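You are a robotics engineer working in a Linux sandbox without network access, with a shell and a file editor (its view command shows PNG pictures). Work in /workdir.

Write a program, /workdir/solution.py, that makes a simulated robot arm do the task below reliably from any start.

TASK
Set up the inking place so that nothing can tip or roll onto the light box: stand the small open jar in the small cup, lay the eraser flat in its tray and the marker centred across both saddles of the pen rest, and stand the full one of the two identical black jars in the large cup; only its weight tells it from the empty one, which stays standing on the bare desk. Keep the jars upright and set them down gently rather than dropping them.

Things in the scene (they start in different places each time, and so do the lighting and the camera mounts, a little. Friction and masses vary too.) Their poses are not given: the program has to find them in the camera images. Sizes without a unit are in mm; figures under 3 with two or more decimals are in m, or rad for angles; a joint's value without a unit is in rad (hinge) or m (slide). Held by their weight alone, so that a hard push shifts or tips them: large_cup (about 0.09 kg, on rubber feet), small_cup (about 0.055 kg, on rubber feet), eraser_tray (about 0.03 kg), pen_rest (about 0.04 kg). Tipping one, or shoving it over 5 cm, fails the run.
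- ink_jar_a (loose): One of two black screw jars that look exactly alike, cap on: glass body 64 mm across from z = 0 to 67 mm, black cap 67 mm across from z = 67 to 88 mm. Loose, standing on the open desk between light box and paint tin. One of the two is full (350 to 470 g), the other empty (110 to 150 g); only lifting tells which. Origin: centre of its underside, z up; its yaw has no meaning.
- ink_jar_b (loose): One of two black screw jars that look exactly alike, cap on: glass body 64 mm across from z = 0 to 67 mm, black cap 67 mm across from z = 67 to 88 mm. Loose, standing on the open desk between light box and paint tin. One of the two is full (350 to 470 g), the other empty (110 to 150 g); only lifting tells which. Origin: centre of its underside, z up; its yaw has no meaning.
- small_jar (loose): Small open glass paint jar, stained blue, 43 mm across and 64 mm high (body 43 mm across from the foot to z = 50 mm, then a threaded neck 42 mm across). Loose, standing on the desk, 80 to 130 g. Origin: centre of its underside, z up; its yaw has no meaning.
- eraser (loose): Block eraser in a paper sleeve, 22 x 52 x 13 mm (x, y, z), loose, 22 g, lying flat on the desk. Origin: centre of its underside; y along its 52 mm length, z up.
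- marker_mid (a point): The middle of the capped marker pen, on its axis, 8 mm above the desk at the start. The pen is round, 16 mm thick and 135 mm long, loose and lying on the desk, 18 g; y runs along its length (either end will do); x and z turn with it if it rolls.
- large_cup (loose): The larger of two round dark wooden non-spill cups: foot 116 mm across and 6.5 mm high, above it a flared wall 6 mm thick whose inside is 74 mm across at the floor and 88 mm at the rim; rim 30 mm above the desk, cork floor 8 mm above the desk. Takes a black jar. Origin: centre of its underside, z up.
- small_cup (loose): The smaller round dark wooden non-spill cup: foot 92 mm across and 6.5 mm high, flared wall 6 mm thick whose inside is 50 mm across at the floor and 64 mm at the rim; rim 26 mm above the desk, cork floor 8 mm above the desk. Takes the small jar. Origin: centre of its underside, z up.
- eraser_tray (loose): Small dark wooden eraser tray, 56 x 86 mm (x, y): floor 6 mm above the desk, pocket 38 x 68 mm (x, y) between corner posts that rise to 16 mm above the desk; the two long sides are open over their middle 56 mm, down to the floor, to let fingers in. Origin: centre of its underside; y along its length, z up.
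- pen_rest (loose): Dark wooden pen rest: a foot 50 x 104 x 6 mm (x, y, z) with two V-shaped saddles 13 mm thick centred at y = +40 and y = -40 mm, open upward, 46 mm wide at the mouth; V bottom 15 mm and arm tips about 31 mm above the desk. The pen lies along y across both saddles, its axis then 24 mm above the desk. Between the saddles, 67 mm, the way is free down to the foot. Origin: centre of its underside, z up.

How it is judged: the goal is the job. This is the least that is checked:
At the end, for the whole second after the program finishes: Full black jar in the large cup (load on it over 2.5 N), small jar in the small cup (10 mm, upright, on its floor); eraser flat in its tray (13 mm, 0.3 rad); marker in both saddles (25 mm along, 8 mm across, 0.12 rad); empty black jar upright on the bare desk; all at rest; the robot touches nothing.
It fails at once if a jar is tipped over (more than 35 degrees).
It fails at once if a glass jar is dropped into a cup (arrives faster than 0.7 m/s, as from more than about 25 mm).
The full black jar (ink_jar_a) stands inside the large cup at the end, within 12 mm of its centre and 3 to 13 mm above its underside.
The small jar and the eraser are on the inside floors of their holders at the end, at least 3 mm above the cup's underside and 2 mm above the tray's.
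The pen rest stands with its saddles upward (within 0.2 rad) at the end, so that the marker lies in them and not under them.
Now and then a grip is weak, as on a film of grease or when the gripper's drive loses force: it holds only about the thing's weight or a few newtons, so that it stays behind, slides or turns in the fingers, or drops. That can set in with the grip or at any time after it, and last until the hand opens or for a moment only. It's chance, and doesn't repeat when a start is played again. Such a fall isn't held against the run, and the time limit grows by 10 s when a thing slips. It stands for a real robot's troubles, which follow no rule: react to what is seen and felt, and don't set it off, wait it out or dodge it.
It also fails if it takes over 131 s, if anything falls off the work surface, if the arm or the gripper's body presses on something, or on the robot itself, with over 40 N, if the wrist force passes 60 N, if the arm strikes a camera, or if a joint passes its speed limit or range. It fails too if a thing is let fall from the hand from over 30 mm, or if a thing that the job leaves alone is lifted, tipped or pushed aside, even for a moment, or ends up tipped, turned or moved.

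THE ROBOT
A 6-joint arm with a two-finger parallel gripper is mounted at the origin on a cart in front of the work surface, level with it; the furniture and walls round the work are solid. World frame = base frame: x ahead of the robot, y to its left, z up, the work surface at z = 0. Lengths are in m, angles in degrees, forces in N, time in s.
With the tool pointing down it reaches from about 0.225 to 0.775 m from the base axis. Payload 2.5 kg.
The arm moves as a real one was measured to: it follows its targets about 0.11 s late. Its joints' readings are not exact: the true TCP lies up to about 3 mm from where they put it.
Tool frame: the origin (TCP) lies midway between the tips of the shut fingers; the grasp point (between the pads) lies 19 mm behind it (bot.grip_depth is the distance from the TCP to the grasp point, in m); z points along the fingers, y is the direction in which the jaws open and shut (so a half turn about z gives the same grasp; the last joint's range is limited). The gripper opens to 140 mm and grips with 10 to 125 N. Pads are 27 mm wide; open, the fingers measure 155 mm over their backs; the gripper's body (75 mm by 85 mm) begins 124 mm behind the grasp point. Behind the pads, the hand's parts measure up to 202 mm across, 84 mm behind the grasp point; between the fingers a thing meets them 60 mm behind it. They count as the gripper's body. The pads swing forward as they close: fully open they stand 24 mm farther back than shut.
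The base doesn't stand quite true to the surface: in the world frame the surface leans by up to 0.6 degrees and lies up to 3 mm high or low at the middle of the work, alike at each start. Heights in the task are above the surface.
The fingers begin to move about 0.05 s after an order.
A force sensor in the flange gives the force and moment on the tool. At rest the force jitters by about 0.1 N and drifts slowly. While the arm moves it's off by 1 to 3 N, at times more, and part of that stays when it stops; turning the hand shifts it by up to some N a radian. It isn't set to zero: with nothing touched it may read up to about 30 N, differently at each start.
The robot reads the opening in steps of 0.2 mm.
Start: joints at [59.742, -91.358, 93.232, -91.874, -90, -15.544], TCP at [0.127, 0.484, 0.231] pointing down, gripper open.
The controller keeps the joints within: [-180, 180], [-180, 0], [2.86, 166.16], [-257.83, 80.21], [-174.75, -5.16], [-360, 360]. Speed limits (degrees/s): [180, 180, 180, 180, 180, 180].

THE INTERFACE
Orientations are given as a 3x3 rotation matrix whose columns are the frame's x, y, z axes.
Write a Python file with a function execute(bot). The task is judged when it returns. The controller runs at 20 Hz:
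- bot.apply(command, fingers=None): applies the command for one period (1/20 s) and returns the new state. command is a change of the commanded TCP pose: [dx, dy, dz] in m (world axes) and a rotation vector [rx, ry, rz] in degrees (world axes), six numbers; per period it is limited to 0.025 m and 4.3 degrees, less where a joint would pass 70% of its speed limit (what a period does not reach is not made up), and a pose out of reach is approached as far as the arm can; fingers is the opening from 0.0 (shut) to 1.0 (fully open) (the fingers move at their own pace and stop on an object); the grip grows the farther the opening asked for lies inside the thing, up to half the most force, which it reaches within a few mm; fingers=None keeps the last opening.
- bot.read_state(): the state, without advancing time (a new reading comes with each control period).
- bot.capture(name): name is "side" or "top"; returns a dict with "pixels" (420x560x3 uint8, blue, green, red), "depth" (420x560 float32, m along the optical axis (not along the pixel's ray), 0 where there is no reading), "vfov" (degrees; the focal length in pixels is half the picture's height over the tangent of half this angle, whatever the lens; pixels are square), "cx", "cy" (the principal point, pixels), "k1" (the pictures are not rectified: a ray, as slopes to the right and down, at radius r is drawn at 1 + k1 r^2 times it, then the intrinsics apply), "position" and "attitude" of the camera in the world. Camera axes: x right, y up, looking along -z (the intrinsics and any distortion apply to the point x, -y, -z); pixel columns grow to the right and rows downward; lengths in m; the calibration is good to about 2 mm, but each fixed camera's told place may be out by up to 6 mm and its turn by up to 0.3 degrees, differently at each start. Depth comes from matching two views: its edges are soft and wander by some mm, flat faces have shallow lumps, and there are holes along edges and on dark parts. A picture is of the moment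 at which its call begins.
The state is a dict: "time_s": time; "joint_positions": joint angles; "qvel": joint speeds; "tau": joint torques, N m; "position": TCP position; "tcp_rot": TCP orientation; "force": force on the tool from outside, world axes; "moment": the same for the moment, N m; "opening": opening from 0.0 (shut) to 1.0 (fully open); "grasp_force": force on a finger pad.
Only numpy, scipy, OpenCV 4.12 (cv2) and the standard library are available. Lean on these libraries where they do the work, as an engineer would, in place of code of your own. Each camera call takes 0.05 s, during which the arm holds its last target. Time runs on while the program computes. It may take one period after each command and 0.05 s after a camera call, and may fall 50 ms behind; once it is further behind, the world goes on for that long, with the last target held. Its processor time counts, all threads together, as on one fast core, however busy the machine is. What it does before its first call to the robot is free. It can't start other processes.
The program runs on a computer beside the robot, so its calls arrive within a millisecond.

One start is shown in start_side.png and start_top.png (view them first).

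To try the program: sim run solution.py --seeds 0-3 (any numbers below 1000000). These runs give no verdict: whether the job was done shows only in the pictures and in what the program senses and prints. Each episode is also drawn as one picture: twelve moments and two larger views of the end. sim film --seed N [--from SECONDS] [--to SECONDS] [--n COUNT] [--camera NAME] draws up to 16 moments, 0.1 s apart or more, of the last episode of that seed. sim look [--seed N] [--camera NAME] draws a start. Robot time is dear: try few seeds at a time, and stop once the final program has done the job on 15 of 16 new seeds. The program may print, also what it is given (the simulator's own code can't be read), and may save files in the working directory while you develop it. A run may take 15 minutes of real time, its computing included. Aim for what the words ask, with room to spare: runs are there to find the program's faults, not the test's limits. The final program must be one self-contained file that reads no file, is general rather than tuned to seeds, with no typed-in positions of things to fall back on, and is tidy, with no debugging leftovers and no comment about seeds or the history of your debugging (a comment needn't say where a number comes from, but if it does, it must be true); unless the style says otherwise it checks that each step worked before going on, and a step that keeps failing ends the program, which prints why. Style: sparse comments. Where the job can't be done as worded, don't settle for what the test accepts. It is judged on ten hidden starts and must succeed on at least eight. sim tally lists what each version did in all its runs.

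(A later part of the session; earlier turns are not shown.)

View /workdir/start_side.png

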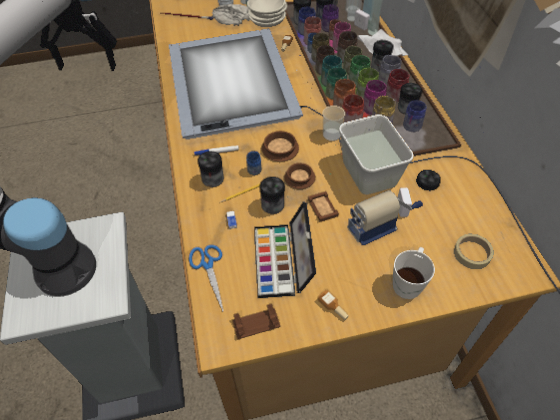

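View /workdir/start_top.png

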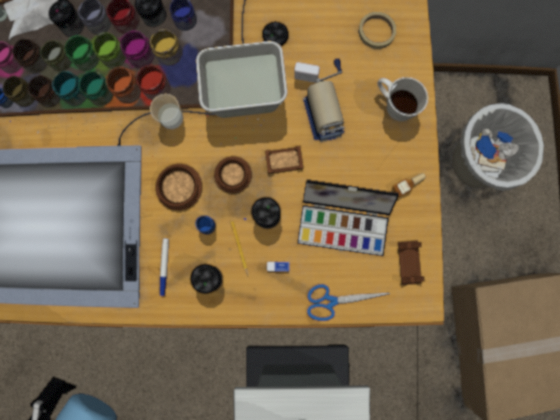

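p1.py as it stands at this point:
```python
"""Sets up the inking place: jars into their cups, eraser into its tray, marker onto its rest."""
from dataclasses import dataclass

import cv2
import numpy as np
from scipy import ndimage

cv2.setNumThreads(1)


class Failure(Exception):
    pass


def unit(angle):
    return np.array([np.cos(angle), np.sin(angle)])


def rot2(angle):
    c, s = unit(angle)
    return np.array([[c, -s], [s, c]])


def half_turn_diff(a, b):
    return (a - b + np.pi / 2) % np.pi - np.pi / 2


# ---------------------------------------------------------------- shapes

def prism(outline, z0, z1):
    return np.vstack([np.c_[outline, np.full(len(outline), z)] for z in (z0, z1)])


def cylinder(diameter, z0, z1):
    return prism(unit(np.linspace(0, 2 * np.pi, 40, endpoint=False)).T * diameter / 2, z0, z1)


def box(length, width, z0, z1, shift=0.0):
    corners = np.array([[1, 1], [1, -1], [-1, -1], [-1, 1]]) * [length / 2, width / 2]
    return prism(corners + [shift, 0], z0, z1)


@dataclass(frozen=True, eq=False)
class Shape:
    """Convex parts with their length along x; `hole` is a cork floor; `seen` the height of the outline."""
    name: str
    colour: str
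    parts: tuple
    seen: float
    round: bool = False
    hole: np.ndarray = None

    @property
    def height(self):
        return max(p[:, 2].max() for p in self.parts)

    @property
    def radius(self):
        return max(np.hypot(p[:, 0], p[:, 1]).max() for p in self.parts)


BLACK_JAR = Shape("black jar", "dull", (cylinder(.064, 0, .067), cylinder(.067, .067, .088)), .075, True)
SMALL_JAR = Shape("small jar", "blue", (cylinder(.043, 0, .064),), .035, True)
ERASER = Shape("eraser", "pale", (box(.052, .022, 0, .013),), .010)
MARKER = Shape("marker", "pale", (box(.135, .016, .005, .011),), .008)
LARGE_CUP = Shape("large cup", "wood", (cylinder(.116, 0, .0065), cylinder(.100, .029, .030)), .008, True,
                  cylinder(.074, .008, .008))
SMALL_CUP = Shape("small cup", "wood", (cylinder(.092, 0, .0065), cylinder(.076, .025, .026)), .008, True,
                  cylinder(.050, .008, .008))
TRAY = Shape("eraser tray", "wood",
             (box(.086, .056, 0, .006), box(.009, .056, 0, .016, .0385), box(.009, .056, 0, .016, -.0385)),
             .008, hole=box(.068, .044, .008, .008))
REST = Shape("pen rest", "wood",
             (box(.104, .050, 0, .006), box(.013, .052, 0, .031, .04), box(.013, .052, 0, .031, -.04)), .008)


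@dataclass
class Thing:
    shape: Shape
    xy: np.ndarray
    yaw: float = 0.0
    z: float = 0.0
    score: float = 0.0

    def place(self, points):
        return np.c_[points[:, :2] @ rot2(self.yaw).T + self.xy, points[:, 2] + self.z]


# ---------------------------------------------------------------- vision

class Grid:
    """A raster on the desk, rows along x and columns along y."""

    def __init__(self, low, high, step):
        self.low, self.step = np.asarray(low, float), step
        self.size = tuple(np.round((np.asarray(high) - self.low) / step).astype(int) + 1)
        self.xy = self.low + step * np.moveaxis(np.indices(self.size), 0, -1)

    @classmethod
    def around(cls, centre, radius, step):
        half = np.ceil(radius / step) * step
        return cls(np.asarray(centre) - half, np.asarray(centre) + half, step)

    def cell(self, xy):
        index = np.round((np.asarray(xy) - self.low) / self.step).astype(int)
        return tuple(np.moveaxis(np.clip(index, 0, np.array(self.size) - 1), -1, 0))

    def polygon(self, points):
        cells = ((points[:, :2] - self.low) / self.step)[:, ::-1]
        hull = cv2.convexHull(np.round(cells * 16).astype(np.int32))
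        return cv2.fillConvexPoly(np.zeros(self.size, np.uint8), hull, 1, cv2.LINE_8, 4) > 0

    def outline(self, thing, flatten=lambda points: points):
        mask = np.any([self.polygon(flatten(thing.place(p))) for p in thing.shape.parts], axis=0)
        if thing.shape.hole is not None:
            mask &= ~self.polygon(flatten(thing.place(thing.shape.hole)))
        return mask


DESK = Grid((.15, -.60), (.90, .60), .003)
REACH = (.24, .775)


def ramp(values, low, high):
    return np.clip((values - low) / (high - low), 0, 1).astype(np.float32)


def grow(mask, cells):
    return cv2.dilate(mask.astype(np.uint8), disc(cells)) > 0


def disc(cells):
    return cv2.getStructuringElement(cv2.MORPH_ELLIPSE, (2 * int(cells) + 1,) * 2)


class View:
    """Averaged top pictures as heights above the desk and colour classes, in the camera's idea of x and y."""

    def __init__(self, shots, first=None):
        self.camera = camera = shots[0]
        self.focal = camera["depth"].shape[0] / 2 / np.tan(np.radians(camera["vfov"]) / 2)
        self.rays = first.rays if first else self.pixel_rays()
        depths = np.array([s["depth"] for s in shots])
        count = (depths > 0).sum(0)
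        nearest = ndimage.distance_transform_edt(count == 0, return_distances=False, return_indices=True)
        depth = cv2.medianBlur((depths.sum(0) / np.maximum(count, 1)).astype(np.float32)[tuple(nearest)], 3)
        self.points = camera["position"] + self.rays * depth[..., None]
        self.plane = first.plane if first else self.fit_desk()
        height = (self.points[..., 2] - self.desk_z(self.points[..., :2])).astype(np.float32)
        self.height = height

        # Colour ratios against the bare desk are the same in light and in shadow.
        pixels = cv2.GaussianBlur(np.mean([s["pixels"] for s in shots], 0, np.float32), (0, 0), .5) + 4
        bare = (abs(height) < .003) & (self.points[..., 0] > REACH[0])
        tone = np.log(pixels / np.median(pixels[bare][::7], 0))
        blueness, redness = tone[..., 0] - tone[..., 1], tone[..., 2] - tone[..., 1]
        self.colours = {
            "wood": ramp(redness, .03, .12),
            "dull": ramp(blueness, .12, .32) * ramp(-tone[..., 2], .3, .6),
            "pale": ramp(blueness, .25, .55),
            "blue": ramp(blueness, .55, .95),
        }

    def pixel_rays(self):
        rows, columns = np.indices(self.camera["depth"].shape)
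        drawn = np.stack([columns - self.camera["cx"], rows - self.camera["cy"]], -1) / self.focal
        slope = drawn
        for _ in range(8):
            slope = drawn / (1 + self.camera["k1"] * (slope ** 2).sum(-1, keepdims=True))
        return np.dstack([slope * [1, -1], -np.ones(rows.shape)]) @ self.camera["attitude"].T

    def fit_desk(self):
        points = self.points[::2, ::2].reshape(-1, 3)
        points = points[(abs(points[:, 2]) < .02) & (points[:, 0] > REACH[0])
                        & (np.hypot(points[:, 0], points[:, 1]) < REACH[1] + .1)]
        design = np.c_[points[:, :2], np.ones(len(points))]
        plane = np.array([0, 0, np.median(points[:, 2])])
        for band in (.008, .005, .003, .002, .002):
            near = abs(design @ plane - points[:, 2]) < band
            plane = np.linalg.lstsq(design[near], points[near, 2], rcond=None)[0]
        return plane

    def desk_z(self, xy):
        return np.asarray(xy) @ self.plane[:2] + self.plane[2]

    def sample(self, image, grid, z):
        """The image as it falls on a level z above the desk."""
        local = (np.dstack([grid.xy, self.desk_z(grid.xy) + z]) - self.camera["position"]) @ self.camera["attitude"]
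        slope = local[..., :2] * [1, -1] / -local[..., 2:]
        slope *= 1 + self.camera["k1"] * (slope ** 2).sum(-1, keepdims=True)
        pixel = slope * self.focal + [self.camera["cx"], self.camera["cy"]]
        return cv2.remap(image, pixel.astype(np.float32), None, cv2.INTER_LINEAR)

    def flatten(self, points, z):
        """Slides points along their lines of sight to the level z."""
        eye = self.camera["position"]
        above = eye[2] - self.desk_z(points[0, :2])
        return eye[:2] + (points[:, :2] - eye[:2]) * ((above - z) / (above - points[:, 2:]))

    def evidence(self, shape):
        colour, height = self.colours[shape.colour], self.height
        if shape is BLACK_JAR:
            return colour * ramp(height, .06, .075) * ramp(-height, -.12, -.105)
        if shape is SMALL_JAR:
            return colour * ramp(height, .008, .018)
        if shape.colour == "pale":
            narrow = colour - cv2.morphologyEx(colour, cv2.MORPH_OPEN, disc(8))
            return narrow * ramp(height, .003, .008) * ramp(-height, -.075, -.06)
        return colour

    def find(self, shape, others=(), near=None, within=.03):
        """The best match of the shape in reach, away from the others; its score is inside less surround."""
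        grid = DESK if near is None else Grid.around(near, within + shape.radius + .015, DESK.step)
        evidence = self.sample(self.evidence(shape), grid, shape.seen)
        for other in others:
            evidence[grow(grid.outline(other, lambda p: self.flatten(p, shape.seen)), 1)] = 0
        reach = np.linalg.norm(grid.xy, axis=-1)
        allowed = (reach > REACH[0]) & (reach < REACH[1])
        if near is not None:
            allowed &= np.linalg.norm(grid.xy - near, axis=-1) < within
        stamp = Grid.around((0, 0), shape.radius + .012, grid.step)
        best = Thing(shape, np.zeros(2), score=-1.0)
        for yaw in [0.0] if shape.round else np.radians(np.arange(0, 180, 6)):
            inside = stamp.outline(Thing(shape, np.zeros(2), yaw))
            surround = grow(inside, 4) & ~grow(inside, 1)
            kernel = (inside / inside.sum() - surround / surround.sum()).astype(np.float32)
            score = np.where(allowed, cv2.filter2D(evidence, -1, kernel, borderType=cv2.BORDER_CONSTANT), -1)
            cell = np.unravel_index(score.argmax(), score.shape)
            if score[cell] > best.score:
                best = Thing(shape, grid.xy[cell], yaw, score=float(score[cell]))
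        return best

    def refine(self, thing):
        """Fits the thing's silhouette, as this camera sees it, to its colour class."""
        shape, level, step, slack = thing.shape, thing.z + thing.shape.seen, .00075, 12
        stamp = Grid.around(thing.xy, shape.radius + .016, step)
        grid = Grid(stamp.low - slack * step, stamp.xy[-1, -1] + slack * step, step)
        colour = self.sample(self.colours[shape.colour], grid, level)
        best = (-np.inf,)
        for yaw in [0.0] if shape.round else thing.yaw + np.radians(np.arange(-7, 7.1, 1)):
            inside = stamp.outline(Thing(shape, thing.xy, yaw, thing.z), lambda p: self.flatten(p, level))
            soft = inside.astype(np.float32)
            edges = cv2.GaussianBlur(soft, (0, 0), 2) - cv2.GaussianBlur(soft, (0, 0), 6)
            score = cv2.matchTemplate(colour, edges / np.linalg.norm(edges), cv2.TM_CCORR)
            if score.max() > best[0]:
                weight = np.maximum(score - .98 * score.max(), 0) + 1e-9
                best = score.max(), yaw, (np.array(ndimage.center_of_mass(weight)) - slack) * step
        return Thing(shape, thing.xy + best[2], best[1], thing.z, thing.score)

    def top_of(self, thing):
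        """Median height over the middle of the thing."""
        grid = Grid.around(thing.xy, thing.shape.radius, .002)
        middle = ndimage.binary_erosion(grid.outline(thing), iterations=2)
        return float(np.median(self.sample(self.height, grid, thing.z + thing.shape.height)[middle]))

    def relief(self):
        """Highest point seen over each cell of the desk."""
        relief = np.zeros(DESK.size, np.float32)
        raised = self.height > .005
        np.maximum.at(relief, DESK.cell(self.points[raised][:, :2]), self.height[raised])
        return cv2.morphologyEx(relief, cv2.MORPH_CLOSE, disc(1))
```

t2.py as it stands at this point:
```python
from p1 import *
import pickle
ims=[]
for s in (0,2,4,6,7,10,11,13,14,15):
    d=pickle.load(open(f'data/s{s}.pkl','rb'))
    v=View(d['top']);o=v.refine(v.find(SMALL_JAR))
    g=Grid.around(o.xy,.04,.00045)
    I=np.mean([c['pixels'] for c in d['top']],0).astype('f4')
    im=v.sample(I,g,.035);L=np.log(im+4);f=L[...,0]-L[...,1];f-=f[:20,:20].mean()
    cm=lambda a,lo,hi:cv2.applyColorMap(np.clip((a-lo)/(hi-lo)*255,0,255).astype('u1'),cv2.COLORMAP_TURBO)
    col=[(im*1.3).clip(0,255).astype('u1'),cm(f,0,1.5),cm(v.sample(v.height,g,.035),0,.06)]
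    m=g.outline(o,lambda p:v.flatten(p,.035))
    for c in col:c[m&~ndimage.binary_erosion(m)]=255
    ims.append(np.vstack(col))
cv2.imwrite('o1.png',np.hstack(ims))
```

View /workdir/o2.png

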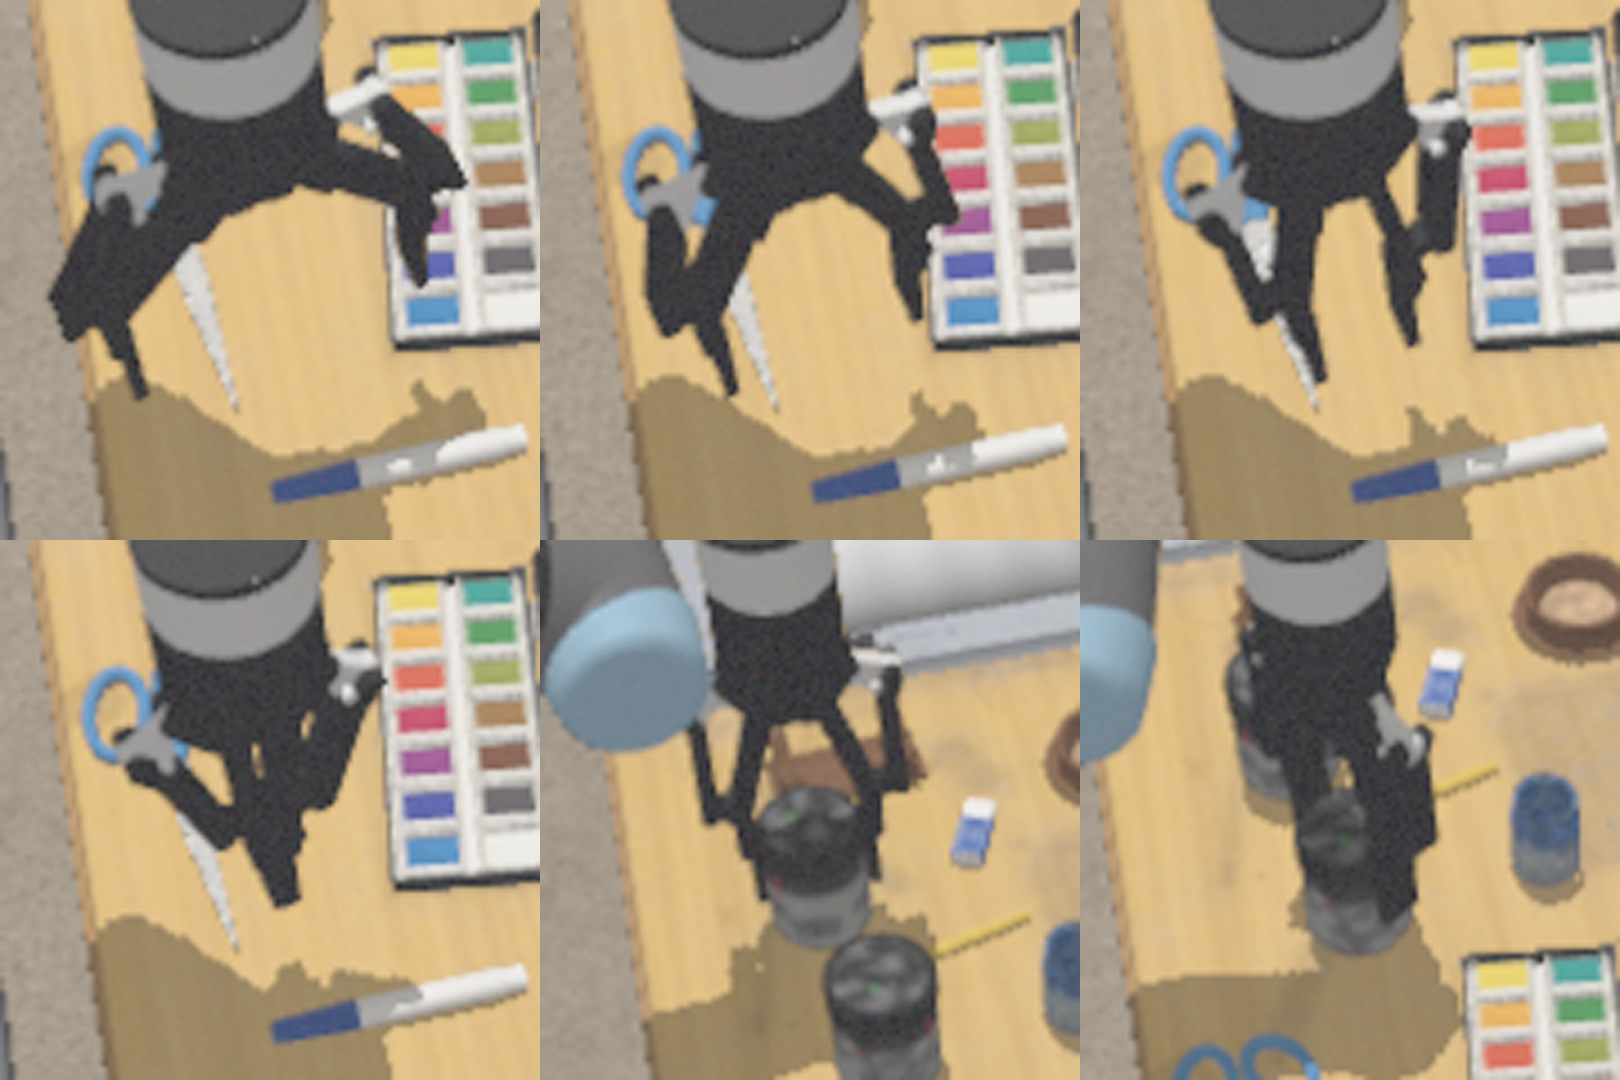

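```bash
cd /workdir; python3 - <<'E'
s=open('p1.py').read()
s=s.replace('Shape("small jar", "blue"','Shape("small jar", "pale"')
s=s.replace("return colour * ramp(height, .008, .018)",'return self.colours["blue"] * ramp(height, .008, .018)')
s=s.replace("cv2.GaussianBlur(soft, (0, 0), 2) - cv2.GaussianBlur(soft, (0, 0), 6)","cv2.GaussianBlur(soft, (0, 0), 3) - cv2.GaussianBlur(soft, (0, 0), 8)")
s=s.replace("from scipy import ndimage\n","from scipy import ndimage\nfrom scipy.spatial.transform import Rotation\n")
open('p1.py','w').write(s)
E
python3 t2.py
cat > p2.py <<'E'


# ---------------------------------------------------------------- arm

PERIOD = .05
FULL_OPENING = .140


def tool_rotation(yaw):
    """Tool pointing down, jaws opening along the direction yaw."""
    c, s = unit(yaw)
    return np.array([[-s, c, 0], [c, s, 0], [0, 0, -1]])


def tip_rise(opening):
    """How far the open fingertips stand behind the TCP."""
    return .1 * (1 - np.sqrt(1 - (opening / .2 - .05) ** 2))


class Arm:
    """Moves the hand through poses (x, y, z, yaw) in the robot's frame."""

    def __init__(self, bot):
        self.bot = bot
        self.state = bot.read_state()
        self.opening = self.state["opening"] * FULL_OPENING
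        self.bias = self.state["tcp_rot"].T @ self.state["force"]
        self.rotation = self.state["tcp_rot"]
        self.pose = np.r_[self.state["position"], np.arctan2(self.rotation[1, 1], self.rotation[0, 1])]

    @property
    def force(self):
        return self.state["force"] - self.state["tcp_rot"] @ self.bias

    @property
    def gap(self):
        return self.state["opening"] * FULL_OPENING

    def step(self, pose=None):
        pose = self.pose if pose is None else np.array(pose, float)
        rotation = tool_rotation(pose[3])
        turn = Rotation.from_matrix(rotation @ self.rotation.T).as_rotvec(degrees=True)
        self.state = self.bot.apply(np.r_[pose[:3] - self.pose[:3], turn], self.opening / FULL_OPENING)
        self.pose, self.rotation = pose, rotation

    def wait(self, periods):
        """Holds still and returns the mean force."""
        forces = []
        for _ in range(periods):
            self.step()
            forces.append(self.force)
        return np.mean(forces, 0)

    def tare(self, periods=4):
        self.bias = self.bias + self.state["tcp_rot"].T @ self.wait(periods)

    def settle(self):
        """In free space: comes to rest and makes up for any motion that the controller cut short."""
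        self.wait(5)
        goal, rotation = self.pose, self.state["tcp_rot"]
        turn = half_turn_diff(np.arctan2(rotation[1, 1], rotation[0, 1]), goal[3])
        if np.linalg.norm(self.state["position"] - goal[:3]) > .002 or abs(turn) > .02:
            self.wait(5)
            self.rotation = self.state["tcp_rot"]
            self.pose = np.r_[self.state["position"], goal[3] + turn]
            self.move([goal], .1)
            self.wait(5)

    def at_height(self, z):
        return np.r_[self.pose[:2], z, self.pose[3]]

    def nearest_yaw(self, yaw):
        yaw = self.pose[3] + half_turn_diff(yaw, self.pose[3])
        return yaw - np.sign(yaw) * np.pi if abs(yaw) > 2.7 else yaw

    def move(self, poses, speed, blend=.3, watch=None):
        """Follows a polyline with rounded corners; `watch` is called after every period."""
        poses = np.vstack([self.pose, poses])
        steps = np.diff(poses, axis=0)
        swing = np.diff(np.arctan2(poses[:, 1], poses[:, 0]))
        durations = np.max([np.linalg.norm(steps[:, :3], axis=1) / speed, abs(steps[:, 3]) / 1.3,
                            abs(swing - steps[:, 3]) / 1.4, abs(swing) / 1.2], axis=0)
        knots = np.r_[0, np.cumsum(durations + 1e-6)]
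        window = max(1, round(blend / PERIOD))
        times = np.arange(2 - window, np.ceil(knots[-1] / PERIOD) + window) * PERIOD
        track = [np.convolve(np.interp(times, knots, p), np.ones(window) / window, "valid") for p in poses.T]
        for pose in np.transpose(track):
            self.step(pose)
            if watch:
                watch()

    def touch_down(self, slow_z, lowest_z, watch=None):
        """Sinks until something pushes back and then eases off. Returns that push, or None."""
        recent = [self.force] * 6
        while self.pose[2] > lowest_z:
            speed = .018 if self.pose[2] > slow_z else .007
            self.step(self.at_height(self.pose[2] - speed * PERIOD))
            push = self.force - np.median(recent[-8:-2], axis=0)
            if push[2] > 3.0:
                z = self.state["position"][2]
                self.step(self.at_height(z + (2 * speed * PERIOD)))
                self.step(self.at_height(z + push[2] / 25e3))
                return push
            recent.append(self.force)
            if watch:
                watch()
        return None

    def set_opening(self, opening, speed):
        while abs(opening - self.opening) > 1e-6:
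            self.opening += np.clip(opening - self.opening, -speed * PERIOD, speed * PERIOD)
            self.step()
        self.wait(3)


# ---------------------------------------------------------------- room for the hand

def hand_underside(opening):
    """Points (along the jaws, across them, height above the TCP) on the underside of the hand."""
    along, across = np.mgrid[-.108:.109:.004, -.042:.043:.007].reshape(2, -1)
    out, side, rise = abs(along) - opening / 2, abs(across), tip_rise(opening) / 2
    height = np.select(
        [(out > -.002) & (out < .009) & (side < .015),
         (out > 0) & (out < .015) & (side < .015),
         (out > 0) & (out < .033) & (side < .015),
         (abs(along) < .066) & (side < .022),
         np.hypot(along, across) < .046],
        [rise, rise + .025, rise + .060, .100, .140], np.nan)
    return np.c_[along, across, height][~np.isnan(height)]


def points_at(poses, points):
    """The xy of hand-frame points for an array of poses (x, y, yaw)."""
    c, s = np.cos(poses[..., 2:3]), np.sin(poses[..., 2:3])
    return np.stack([poses[..., 0:1] + c * points[:, 0] - s * points[:, 1],
                     poses[..., 1:2] + s * points[:, 0] + c * points[:, 1]], -1)


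class Obstacles:
    """Heights of everything on the desk except the thing being moved."""

    def __init__(self, view, things, moved=None):
        self.relief = view.relief()
        if moved:
            self.relief[grow(DESK.outline(moved), 4 if moved.shape.round else 2)] = 0
        for thing in things:
            if thing is not moved:
                for part in thing.shape.parts:
                    placed = thing.place(part)
                    self.relief = np.maximum(self.relief, DESK.polygon(placed) * np.float32(placed[:, 2].max()))
        self.padded = cv2.dilate(self.relief, disc(4))
        on_desk = view.sample(view.height, DESK, 0) > -.03
        self.edge_distance = cv2.distanceTransform(on_desk.astype(np.uint8), cv2.DIST_L2, 3) * DESK.step

    def clearance(self, poses, z, opening):
        """Sideways room round the hand at each pose (x, y, yaw), with the TCP z above the desk."""
        hand = hand_underside(opening)
        room = []
        for level in np.unique(hand[:, 2]):
            free = self.relief < max(z + level - .004, .006)
            distance = cv2.distanceTransform(free.astype(np.uint8), cv2.DIST_L2, 3) * DESK.step
            room.append(distance[DESK.cell(points_at(poses, hand[hand[:, 2] == level]))].min(-1))
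        return np.min(room, axis=0)

    def floor(self, poses, points):
        """The lowest TCP height at each pose that keeps the hand-frame points above everything."""
        return (self.padded[DESK.cell(points_at(poses, points))] - points[:, 2]).max(-1)

    def low_route(self, start, goal, load, opening):
        """Poses (x, y, z, yaw) that carry the load just above the desk, round tall things and off the edge."""
        t = np.linspace(0, 1, 41)[:, None]
        span = goal - start
        sideways = np.r_[-span[1], span[0], 0] / max(np.hypot(*span[:2]), 1e-3)
        bends = np.mgrid[-.12:.121:.03, -.06:.061:.03].reshape(2, -1, 1, 1)
        routes = start + t * span + (bends[0] * np.sin(np.pi * t) + bends[1] * np.sin(2 * np.pi * t)) * sideways
        points = np.vstack([load, hand_underside(opening)[::3]])
        floors = self.floor(routes, points)
        strides = np.linalg.norm(np.gradient(routes[..., :2], axis=1), axis=-1)
        edge = self.edge_distance[DESK.cell(points_at(routes, load))].min(-1)
        hazard = (floors + load[:, 2].min()) / .015 + np.maximum(.08 - edge, 0) / .008
        too_far = np.linalg.norm(routes[..., :2], axis=-1).max(1) > REACH[1] - .02
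        best = ((strides * (1 + hazard)).sum(1) + 10 * too_far).argmin()
        route, run = routes[best], np.cumsum(strides[best])
        ramps = np.maximum(abs(run - run[:, None]) - .025, 0)
        return np.c_[route[:, :2], (floors[best] - ramps).max(1) + CARRY_GAP, route[:, 2]]


# ---------------------------------------------------------------- the job

CARRY_GAP = .014
ATTEMPTS = 4
FULL_WEIGHT = 2.7
LEAST_SCORE = {BLACK_JAR: .45, SMALL_JAR: .45, ERASER: .5, MARKER: .42,
               LARGE_CUP: .25, SMALL_CUP: .25, TRAY: .25, REST: .4}


@dataclass(frozen=True)
class Handling:
    holder: Shape
    width: float    # between the pads
    grip_z: float   # TCP above the thing's underside
    seat_z: float   # the underside above the desk, once in the holder


HANDLING = {
    BLACK_JAR: Handling(LARGE_CUP, .064, .034, .008),
    SMALL_JAR: Handling(SMALL_CUP, .043, .027, .008),
    ERASER: Handling(TRAY, .022, .0015, .006),
    MARKER: Handling(REST, .016, .0015, .016),
}
YAWS = np.radians(np.arange(0, 180, 7.5))


class Mishap(Exception):
    """A step went wrong in a way that another look and try may mend."""


class Job:
    def __init__(self, bot):
        self.bot, self.arm = bot, Arm(bot)
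        self.view = View(self.pictures())
        self.things = []
        for shape in (BLACK_JAR, BLACK_JAR, SMALL_JAR, LARGE_CUP, SMALL_CUP, REST, TRAY, MARKER, ERASER):
            thing = self.view.find(shape, self.things)
            if thing.score < LEAST_SCORE[shape]:
                raise Failure(f"cannot find the {shape.name}")
            self.things.append(self.view.refine(thing))
        self.offset = np.zeros(2)
        self.touches = []

    def say(self, text):
        print(f"{self.arm.state['time_s']:5.1f} s: {text}")

    def the(self, shape):
        return next(thing for thing in self.things if thing.shape is shape)

    # Frames: things are kept in the camera's xy, with heights above the desk.

    def desk_z(self, xy):
        """The desk's height in the robot's frame: the camera's slope, levelled by touches."""
        if not self.touches:
            return self.view.desk_z(xy) - self.view.desk_z(np.mean([t.xy for t in self.things], 0))
        errors = [z - self.view.desk_z(at) for at, z in self.touches]
        weights = [1 / (np.sum((at - xy) ** 2) + .001) for at, _ in self.touches]
        return self.view.desk_z(xy) + np.average(errors, weights=weights)

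    def robot_pose(self, xy, z, yaw):
        return np.r_[xy + self.offset, self.desk_z(xy) + z, yaw]

    @property
    def hand_xy(self):
        return self.arm.pose[:2] - self.offset

    # Looking

    def pictures(self):
        return [self.bot.capture("top") for _ in range(4)]

    def look(self):
        self.travel(np.array([.23, .21 if self.arm.pose[1] > -.1 else -.24]), None, None, self.arm.opening)
        self.view = View(self.pictures(), self.view)

    def relocate(self, thing, expected=None):
        """Updates the thing from the latest view, searching the whole desk if it isn't where expected."""
        shape, view = thing.shape, self.view
        others = [t for t in self.things if t is not thing and t.shape.colour != "wood"]
        if shape.colour == "wood":
            others = [t for t in self.things if t is not thing and t.shape.colour == "wood"]
        found = view.find(shape, others, thing.xy if expected is None else expected)
        if found.score < LEAST_SCORE[shape] + .1:
            found = max(found, view.find(shape, others), key=lambda t: t.score)
        if found.score < LEAST_SCORE[shape]:
            raise Failure(f"lost sight of the {shape.name}, or it has fallen over")
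        if shape in HANDLING:
            found.z = self.support(found)
        found = view.refine(found)
        thing.xy, thing.yaw, thing.z, thing.score = found.xy, found.yaw, found.z, found.score

    def support(self, thing):
        """Height of the thing's underside above the desk."""
        how = HANDLING[thing.shape]
        if thing.shape.round:
            holder = self.the(how.holder)
            return how.seat_z if np.linalg.norm(thing.xy - holder.xy) < .025 else 0.0
        raised = self.view.top_of(thing) - .012
        return raised if raised > .003 else 0.0

    def seated(self, thing):
        shape, how = thing.shape, HANDLING[thing.shape]
        holder = self.the(how.holder)
        along, across = (thing.xy - holder.xy) @ rot2(holder.yaw)
        turn = half_turn_diff(thing.yaw, holder.yaw)
        top = self.view.top_of(thing)
        self.say(f"{shape.name} lies {along * 1e3:.1f}, {across * 1e3:.1f} mm from the middle of the "
                 f"{holder.shape.name}, top at {top * 1e3:.0f} mm")
        if shape is BLACK_JAR:
            return np.hypot(along, across) < .008 and top < .101
        if shape is SMALL_JAR:
            return np.hypot(along, across) < .0065
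        if shape is ERASER:
            return np.hypot(along, across) < .009 and abs(turn) < .2 and top < .0225
        return abs(along) < .010 and abs(across) < .005 and abs(turn) < .08 and .021 < top < .035

    # Moving

    def travel(self, xy, z, yaw, opening):
        """Takes the empty hand up, over everything and down to z above the desk (None: stays up)."""
        arm = self.arm
        yaw = arm.pose[3] if yaw is None else arm.nearest_yaw(yaw)
        line = np.linspace(np.r_[self.hand_xy, arm.pose[3]], np.r_[xy, yaw], 40)
        tops = Obstacles(self.view, self.things).floor(line, hand_underside(max(opening, arm.opening))[:, :3] * [1, 1, 0])
        cruise = max(tops.max() + .05, .13)
        above = self.robot_pose(xy, cruise, yaw)
        poses = [arm.at_height(max(above[2], arm.pose[2])), above]

        def shape_hand():
            if arm.state["position"][2] > above[2] - .035:
                arm.opening = opening

        if z is None:
            arm.move(poses, .38, watch=shape_hand)
        else:
            arm.move(poses + [self.robot_pose(xy, cruise - .01, yaw)], .38, watch=shape_hand)
            arm.move([self.robot_pose(xy, z, yaw)], .2, watch=self.bump_watch(12))
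        arm.settle()

    def bump_watch(self, limit):
        arm, before = self.arm, self.arm.force

        def watch():
            if np.linalg.norm(arm.force - before) > limit:
                back = arm.state["position"] + np.clip(arm.state["position"] - arm.pose[:3], -.003, .003)
                arm.move([np.r_[back, arm.pose[3]]], .45, blend=0)
                raise Mishap("the hand bumped into something")
        return watch

    def hold_watch(self, shape):
        arm, gap = self.arm, self.arm.gap

        def watch():
            if arm.gap < gap - .004:
                raise Mishap(f"the {shape.name} slipped out of the fingers")
        return watch

    def roomiest(self, obstacles, xy, yaws, z, opening, from_yaw):
        """The yaw with room enough for the hand that needs the least turning."""
        room = obstacles.clearance(np.c_[np.tile(xy, (len(yaws), 1)), yaws], z, opening)
        return yaws[np.argmax(np.minimum(room, .022) - .003 * abs(half_turn_diff(yaws, from_yaw)))]

    def grasp(self, thing, yaw, opening):
        """Grips the thing and returns the TCP's height above its underside."""
        arm, shape, how = self.arm, thing.shape, HANDLING[thing.shape]
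        if shape.round:
            self.travel(thing.xy, thing.z + how.grip_z, yaw, opening)
        else:
            doubt = .005 if self.touches else .009
            self.travel(thing.xy, thing.z + doubt + .002, yaw, opening)
            level = self.desk_z(thing.xy) + thing.z
            if arm.touch_down(np.inf * 0 if False else level + doubt + .002, level - (0 if thing.z else doubt)) is not None:
                touched = arm.pose[2] + tip_rise(opening)
                if not thing.z and abs(touched - level) < doubt:
                    self.touches.append((thing.xy, touched))
                arm.move([arm.at_height(touched + how.grip_z)], .02, blend=.1)
        arm.tare()
        arm.set_opening(how.width - .002, .06)
        arm.set_opening(max(how.width - .009, 0), .04)
        if abs(arm.gap - how.width) > .005 or arm.state["grasp_force"] < 1:
            self.let_go(thing)
            raise Mishap(f"the fingers missed the {shape.name}")
        return arm.pose[2] - self.desk_z(thing.xy) - thing.z

    def let_go(self, thing):
        width = HANDLING[thing.shape].width
        self.arm.set_opening(width + .004, .04)
        self.arm.set_opening(width + (.02 if thing.shape.round else .014), .12)

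    def lift(self, z, watch):
        """Raises the load to the height z and returns its weight."""
        self.arm.move([self.arm.at_height(z)], .05, blend=.25, watch=watch)
        self.arm.wait(3)
        weight = -self.arm.wait(5)[2]
        watch()
        return weight

    # Telling the jars apart

    def weigh(self, jar, yaw, opening):
        arm = self.arm
        self.grasp(jar, yaw, opening)
        z = arm.pose[2]
        try:
            weight = self.lift(z + .007, self.hold_watch(BLACK_JAR))
            arm.touch_down(z + .003, z - .004)
            if arm.pose[2] > z + .002:
                raise Mishap("the black jar slid in the fingers")
        finally:
            self.let_go(jar)
        self.say(f"a black jar weighs {weight:.1f} N")
        return weight

    def weighing_yaws(self, jars, opening):
        """Roomy grips that are as near square to each other as may be."""
        rooms = [np.minimum(Obstacles(self.view, self.things, jar).clearance(
            np.c_[np.tile(jar.xy, (len(YAWS), 1)), YAWS], HANDLING[BLACK_JAR].grip_z, opening), .025) for jar in jars]
        merit = (rooms[0][:, None] + rooms[1] + .03 * abs(np.sin(YAWS[:, None] - YAWS))
                 - .001 * abs(half_turn_diff(YAWS, self.arm.pose[3]))[:, None])
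        return YAWS[list(np.unravel_index(merit.argmax(), merit.shape))]

    def find_full_jar(self):
        """Weighs both jars. Gripping also centres each between the jaws, which shows the camera's offset."""
        jars = sorted((t for t in self.things if t.shape is BLACK_JAR), key=lambda t: -t.xy[1])
        opening = .102
        for _ in range(ATTEMPTS):
            weights, grips = [], []
            for jar, yaw in zip(jars, self.weighing_yaws(jars, opening)):
                try:
                    weights.append(self.weigh(jar, yaw, opening))
                except Mishap as mishap:
                    self.say(mishap)
                    weights.append(np.nan)
                grips.append(self.arm.pose)
            self.look()
            for jar in jars:
                self.relocate(jar)
            axes = np.array([unit(grip[3]) for grip in grips])
            misses = [axis @ (grip[:2] - jar.xy) for axis, grip, jar in zip(axes, grips, jars)]
            self.offset = np.linalg.lstsq(np.vstack([axes, .15 * np.eye(2)]), np.r_[misses, 0, 0], rcond=None)[0]
            self.say(f"camera offset {np.round(self.offset * 1e3, 1)} mm")
            if np.max(weights) > FULL_WEIGHT and np.ptp(weights) > 1.2 and np.min(weights) > .3:
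                return jars[int(np.argmax(weights))]
        raise Failure("cannot tell the full jar from the empty one")

    # Putting things away

    def transfer(self, thing):
        arm, shape, how = self.arm, thing.shape, HANDLING[thing.shape]
        holder = self.the(how.holder)
        obstacles = Obstacles(self.view, self.things, thing)
        opening = how.width + .022
        if shape.round:
            pick_yaw = self.roomiest(obstacles, thing.xy, YAWS, thing.z + how.grip_z, opening, arm.pose[3])
            drop_yaw = self.roomiest(obstacles, holder.xy, YAWS, how.seat_z + how.grip_z + .004, opening, pick_yaw)
        else:
            pick_yaw, drop_yaw = thing.yaw + np.pi / 2, holder.yaw + np.pi / 2
        print("room", obstacles.clearance(np.array([np.r_[thing.xy, pick_yaw]]), thing.z + how.grip_z, opening), np.degrees([pick_yaw, drop_yaw]))

        grip_z = self.grasp(thing, pick_yaw, opening)
        stamp = Grid.around((0, 0), shape.radius, .007)
        load = stamp.xy[stamp.outline(Thing(shape, np.zeros(2), np.pi / 2))]
        load = np.c_[load, np.full(len(load), -grip_z)]
        route = obstacles.low_route(np.r_[thing.xy, arm.pose[3]], np.r_[holder.xy, arm.nearest_yaw(drop_yaw)],
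                                    load, how.width)
        route = np.array([self.robot_pose(p[:2], p[2], p[3]) for p in route])
        held = self.hold_watch(shape)
        try:
            weight = self.lift(max(route[0, 2], arm.pose[2] + .01), held)
            print("weight", weight)
            arm.move(route[1:], .16, blend=.4, watch=held)
            arm.wait(3)
            self.seat(thing, self.desk_z(holder.xy) + how.seat_z + grip_z, held)
        finally:
            self.let_go(thing)

    def seat(self, thing, z, held):
        arm = self.arm
        for _ in range(4):
            push = arm.touch_down(z + .004, z - .005, held)
            high = arm.pose[2] - z
            print("seat", push, high)
            if push is None or high < .0025 or not thing.shape.round or np.hypot(*push[:2]) < .45 * push[2]:
                return
            arm.move([arm.pose + np.r_[.002 * push[:2] / np.hypot(*push[:2]), .001, 0]], .02, blend=.1)
            arm.wait(3)

    def put_away(self, thing):
        holder = self.the(HANDLING[thing.shape].holder)
        self.relocate(holder)
        self.relocate(thing)
        for _ in range(ATTEMPTS):
            try:
                self.transfer(thing)
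            except Mishap as mishap:
                self.say(mishap)
            thing.xy = self.hand_xy
            self.look()
            self.relocate(holder)
            self.relocate(thing)
            if self.seated(thing):
                return
        raise Failure(f"cannot get the {thing.shape.name} into the {holder.shape.name}")

    def run(self):
        for thing in (self.find_full_jar(), self.the(SMALL_JAR), self.the(ERASER), self.the(MARKER)):
            self.put_away(thing)
        self.say("done")


def execute(bot):
    try:
        Job(bot).run()
    except Failure as failure:
        print(f"Stopped: {failure}")
E
sed -i 's/np.inf \* 0 if False else level + doubt + .002/level + doubt + .002/; s/hand_underside(max(opening, arm.opening))\[:, :3\] \*/hand_underside(max(opening, arm.opening)) */' p2.py
cat p1.py p2.py > solution.py
cat > wrap.py <<'E'


_execute = execute
def execute(bot):
    import pickle, os, time
    class W:
        log=[];pics=[];grip_depth=bot.grip_depth
        def read_state(s): return bot.read_state()
        def apply(s,c,fingers=None):
            r=bot.apply(c,fingers);s.log.append(dict(r,c=c,f=fingers));return r
        def capture(s,n):
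            r=bot.capture(n);s.pics.append(r);return r
    w=W()
    try:_execute(w)
    finally:
        fn='logs/r_%d_%d.pkl'%(time.time()*1000,os.getpid());pickle.dump((w.log,w.pics),open(fn,'wb'));print(fn)
E
mkdir -p logs; cat > dev.sh <<'E'
cat solution.py wrap.py > dev.py; sim run dev.py --seeds $1 > log.txt; awk '/^seed/{s=$2; sub(":","",s)} /logs\/r_/{print "mv " $1 " logs/s" s ".pkl"}' log.txt | sh; grep -v logs/r_ log.txt
E
cat > t5.py <<'E'
from solution import *
import pickle
class B:
    def __init__(s,d):s.d=d;s.i=0
    def read_state(s):return s.d['state']
    def capture(s,n):s.i+=1;return s.d[n][s.i%3]
for s in range(16):
    j=Job(B(pickle.load(open(f'data/s{s}.pkl','rb'))));o=[]
    jars=j.things[:2];ys=j.weighing_yaws(jars,.102)
    for t,y in zip(jars,ys):o.append(Obstacles(j.view,j.things,t).clearance(np.array([np.r_[t.xy,y]]),.034,.102)[0])
    for sh in(SMALL_JAR,ERASER,MARKER):
        t=j.the(sh);h=HANDLING[sh];yy=YAWS if sh.round else np.array([t.yaw+np.pi/2])
        o.append(Obstacles(j.view,j.things,t).clearance(np.c_[np.tile(t.xy,(len(yy),1)),yy],h.grip_z,h.width+.022).max())
    print(s,np.degrees(ys),np.round(np.array(o)*1e3))
E
python3 t5.py
```

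View /workdir/o1.png

```text
0 [165.  75.] [38. 35. 56. 32. 44.]
1 [142.5  52.5] [ 27.  45. 116.  58.  17.]
2 [165.  75.] [85. 66. 48. 34. 14.]
3 [165.  75.] [77. 74. 49. 46.  9.]
4 [ 52.5 142.5] [30. 36. 60. 47. 28.]
5 [165.  75.] [72. 89. 44. 41. 40.]
6 [165.  75.] [36. 46. 39. 30. 29.]
7 [165.  75.] [32. 64. 57. 34. 26.]
8 [165.  75.] [95. 56. 48. 26. 44.]
9 [165.  75.] [64. 34. 57.  9. 55.]
10 [165.  75.] [39. 63. 58. 49. 11.]
11 [165.  75.] [48. 55. 94. 51. 23.]
12 [165.  75.] [38. 75. 77. 49. 38.]
13 [165.  75.] [36. 49. 37. 34. 41.]
14 [165.  75.] [30. 59. 51. 42. 11.]
15 [165.  75.] [36. 70. 66. 49. 23.]
```

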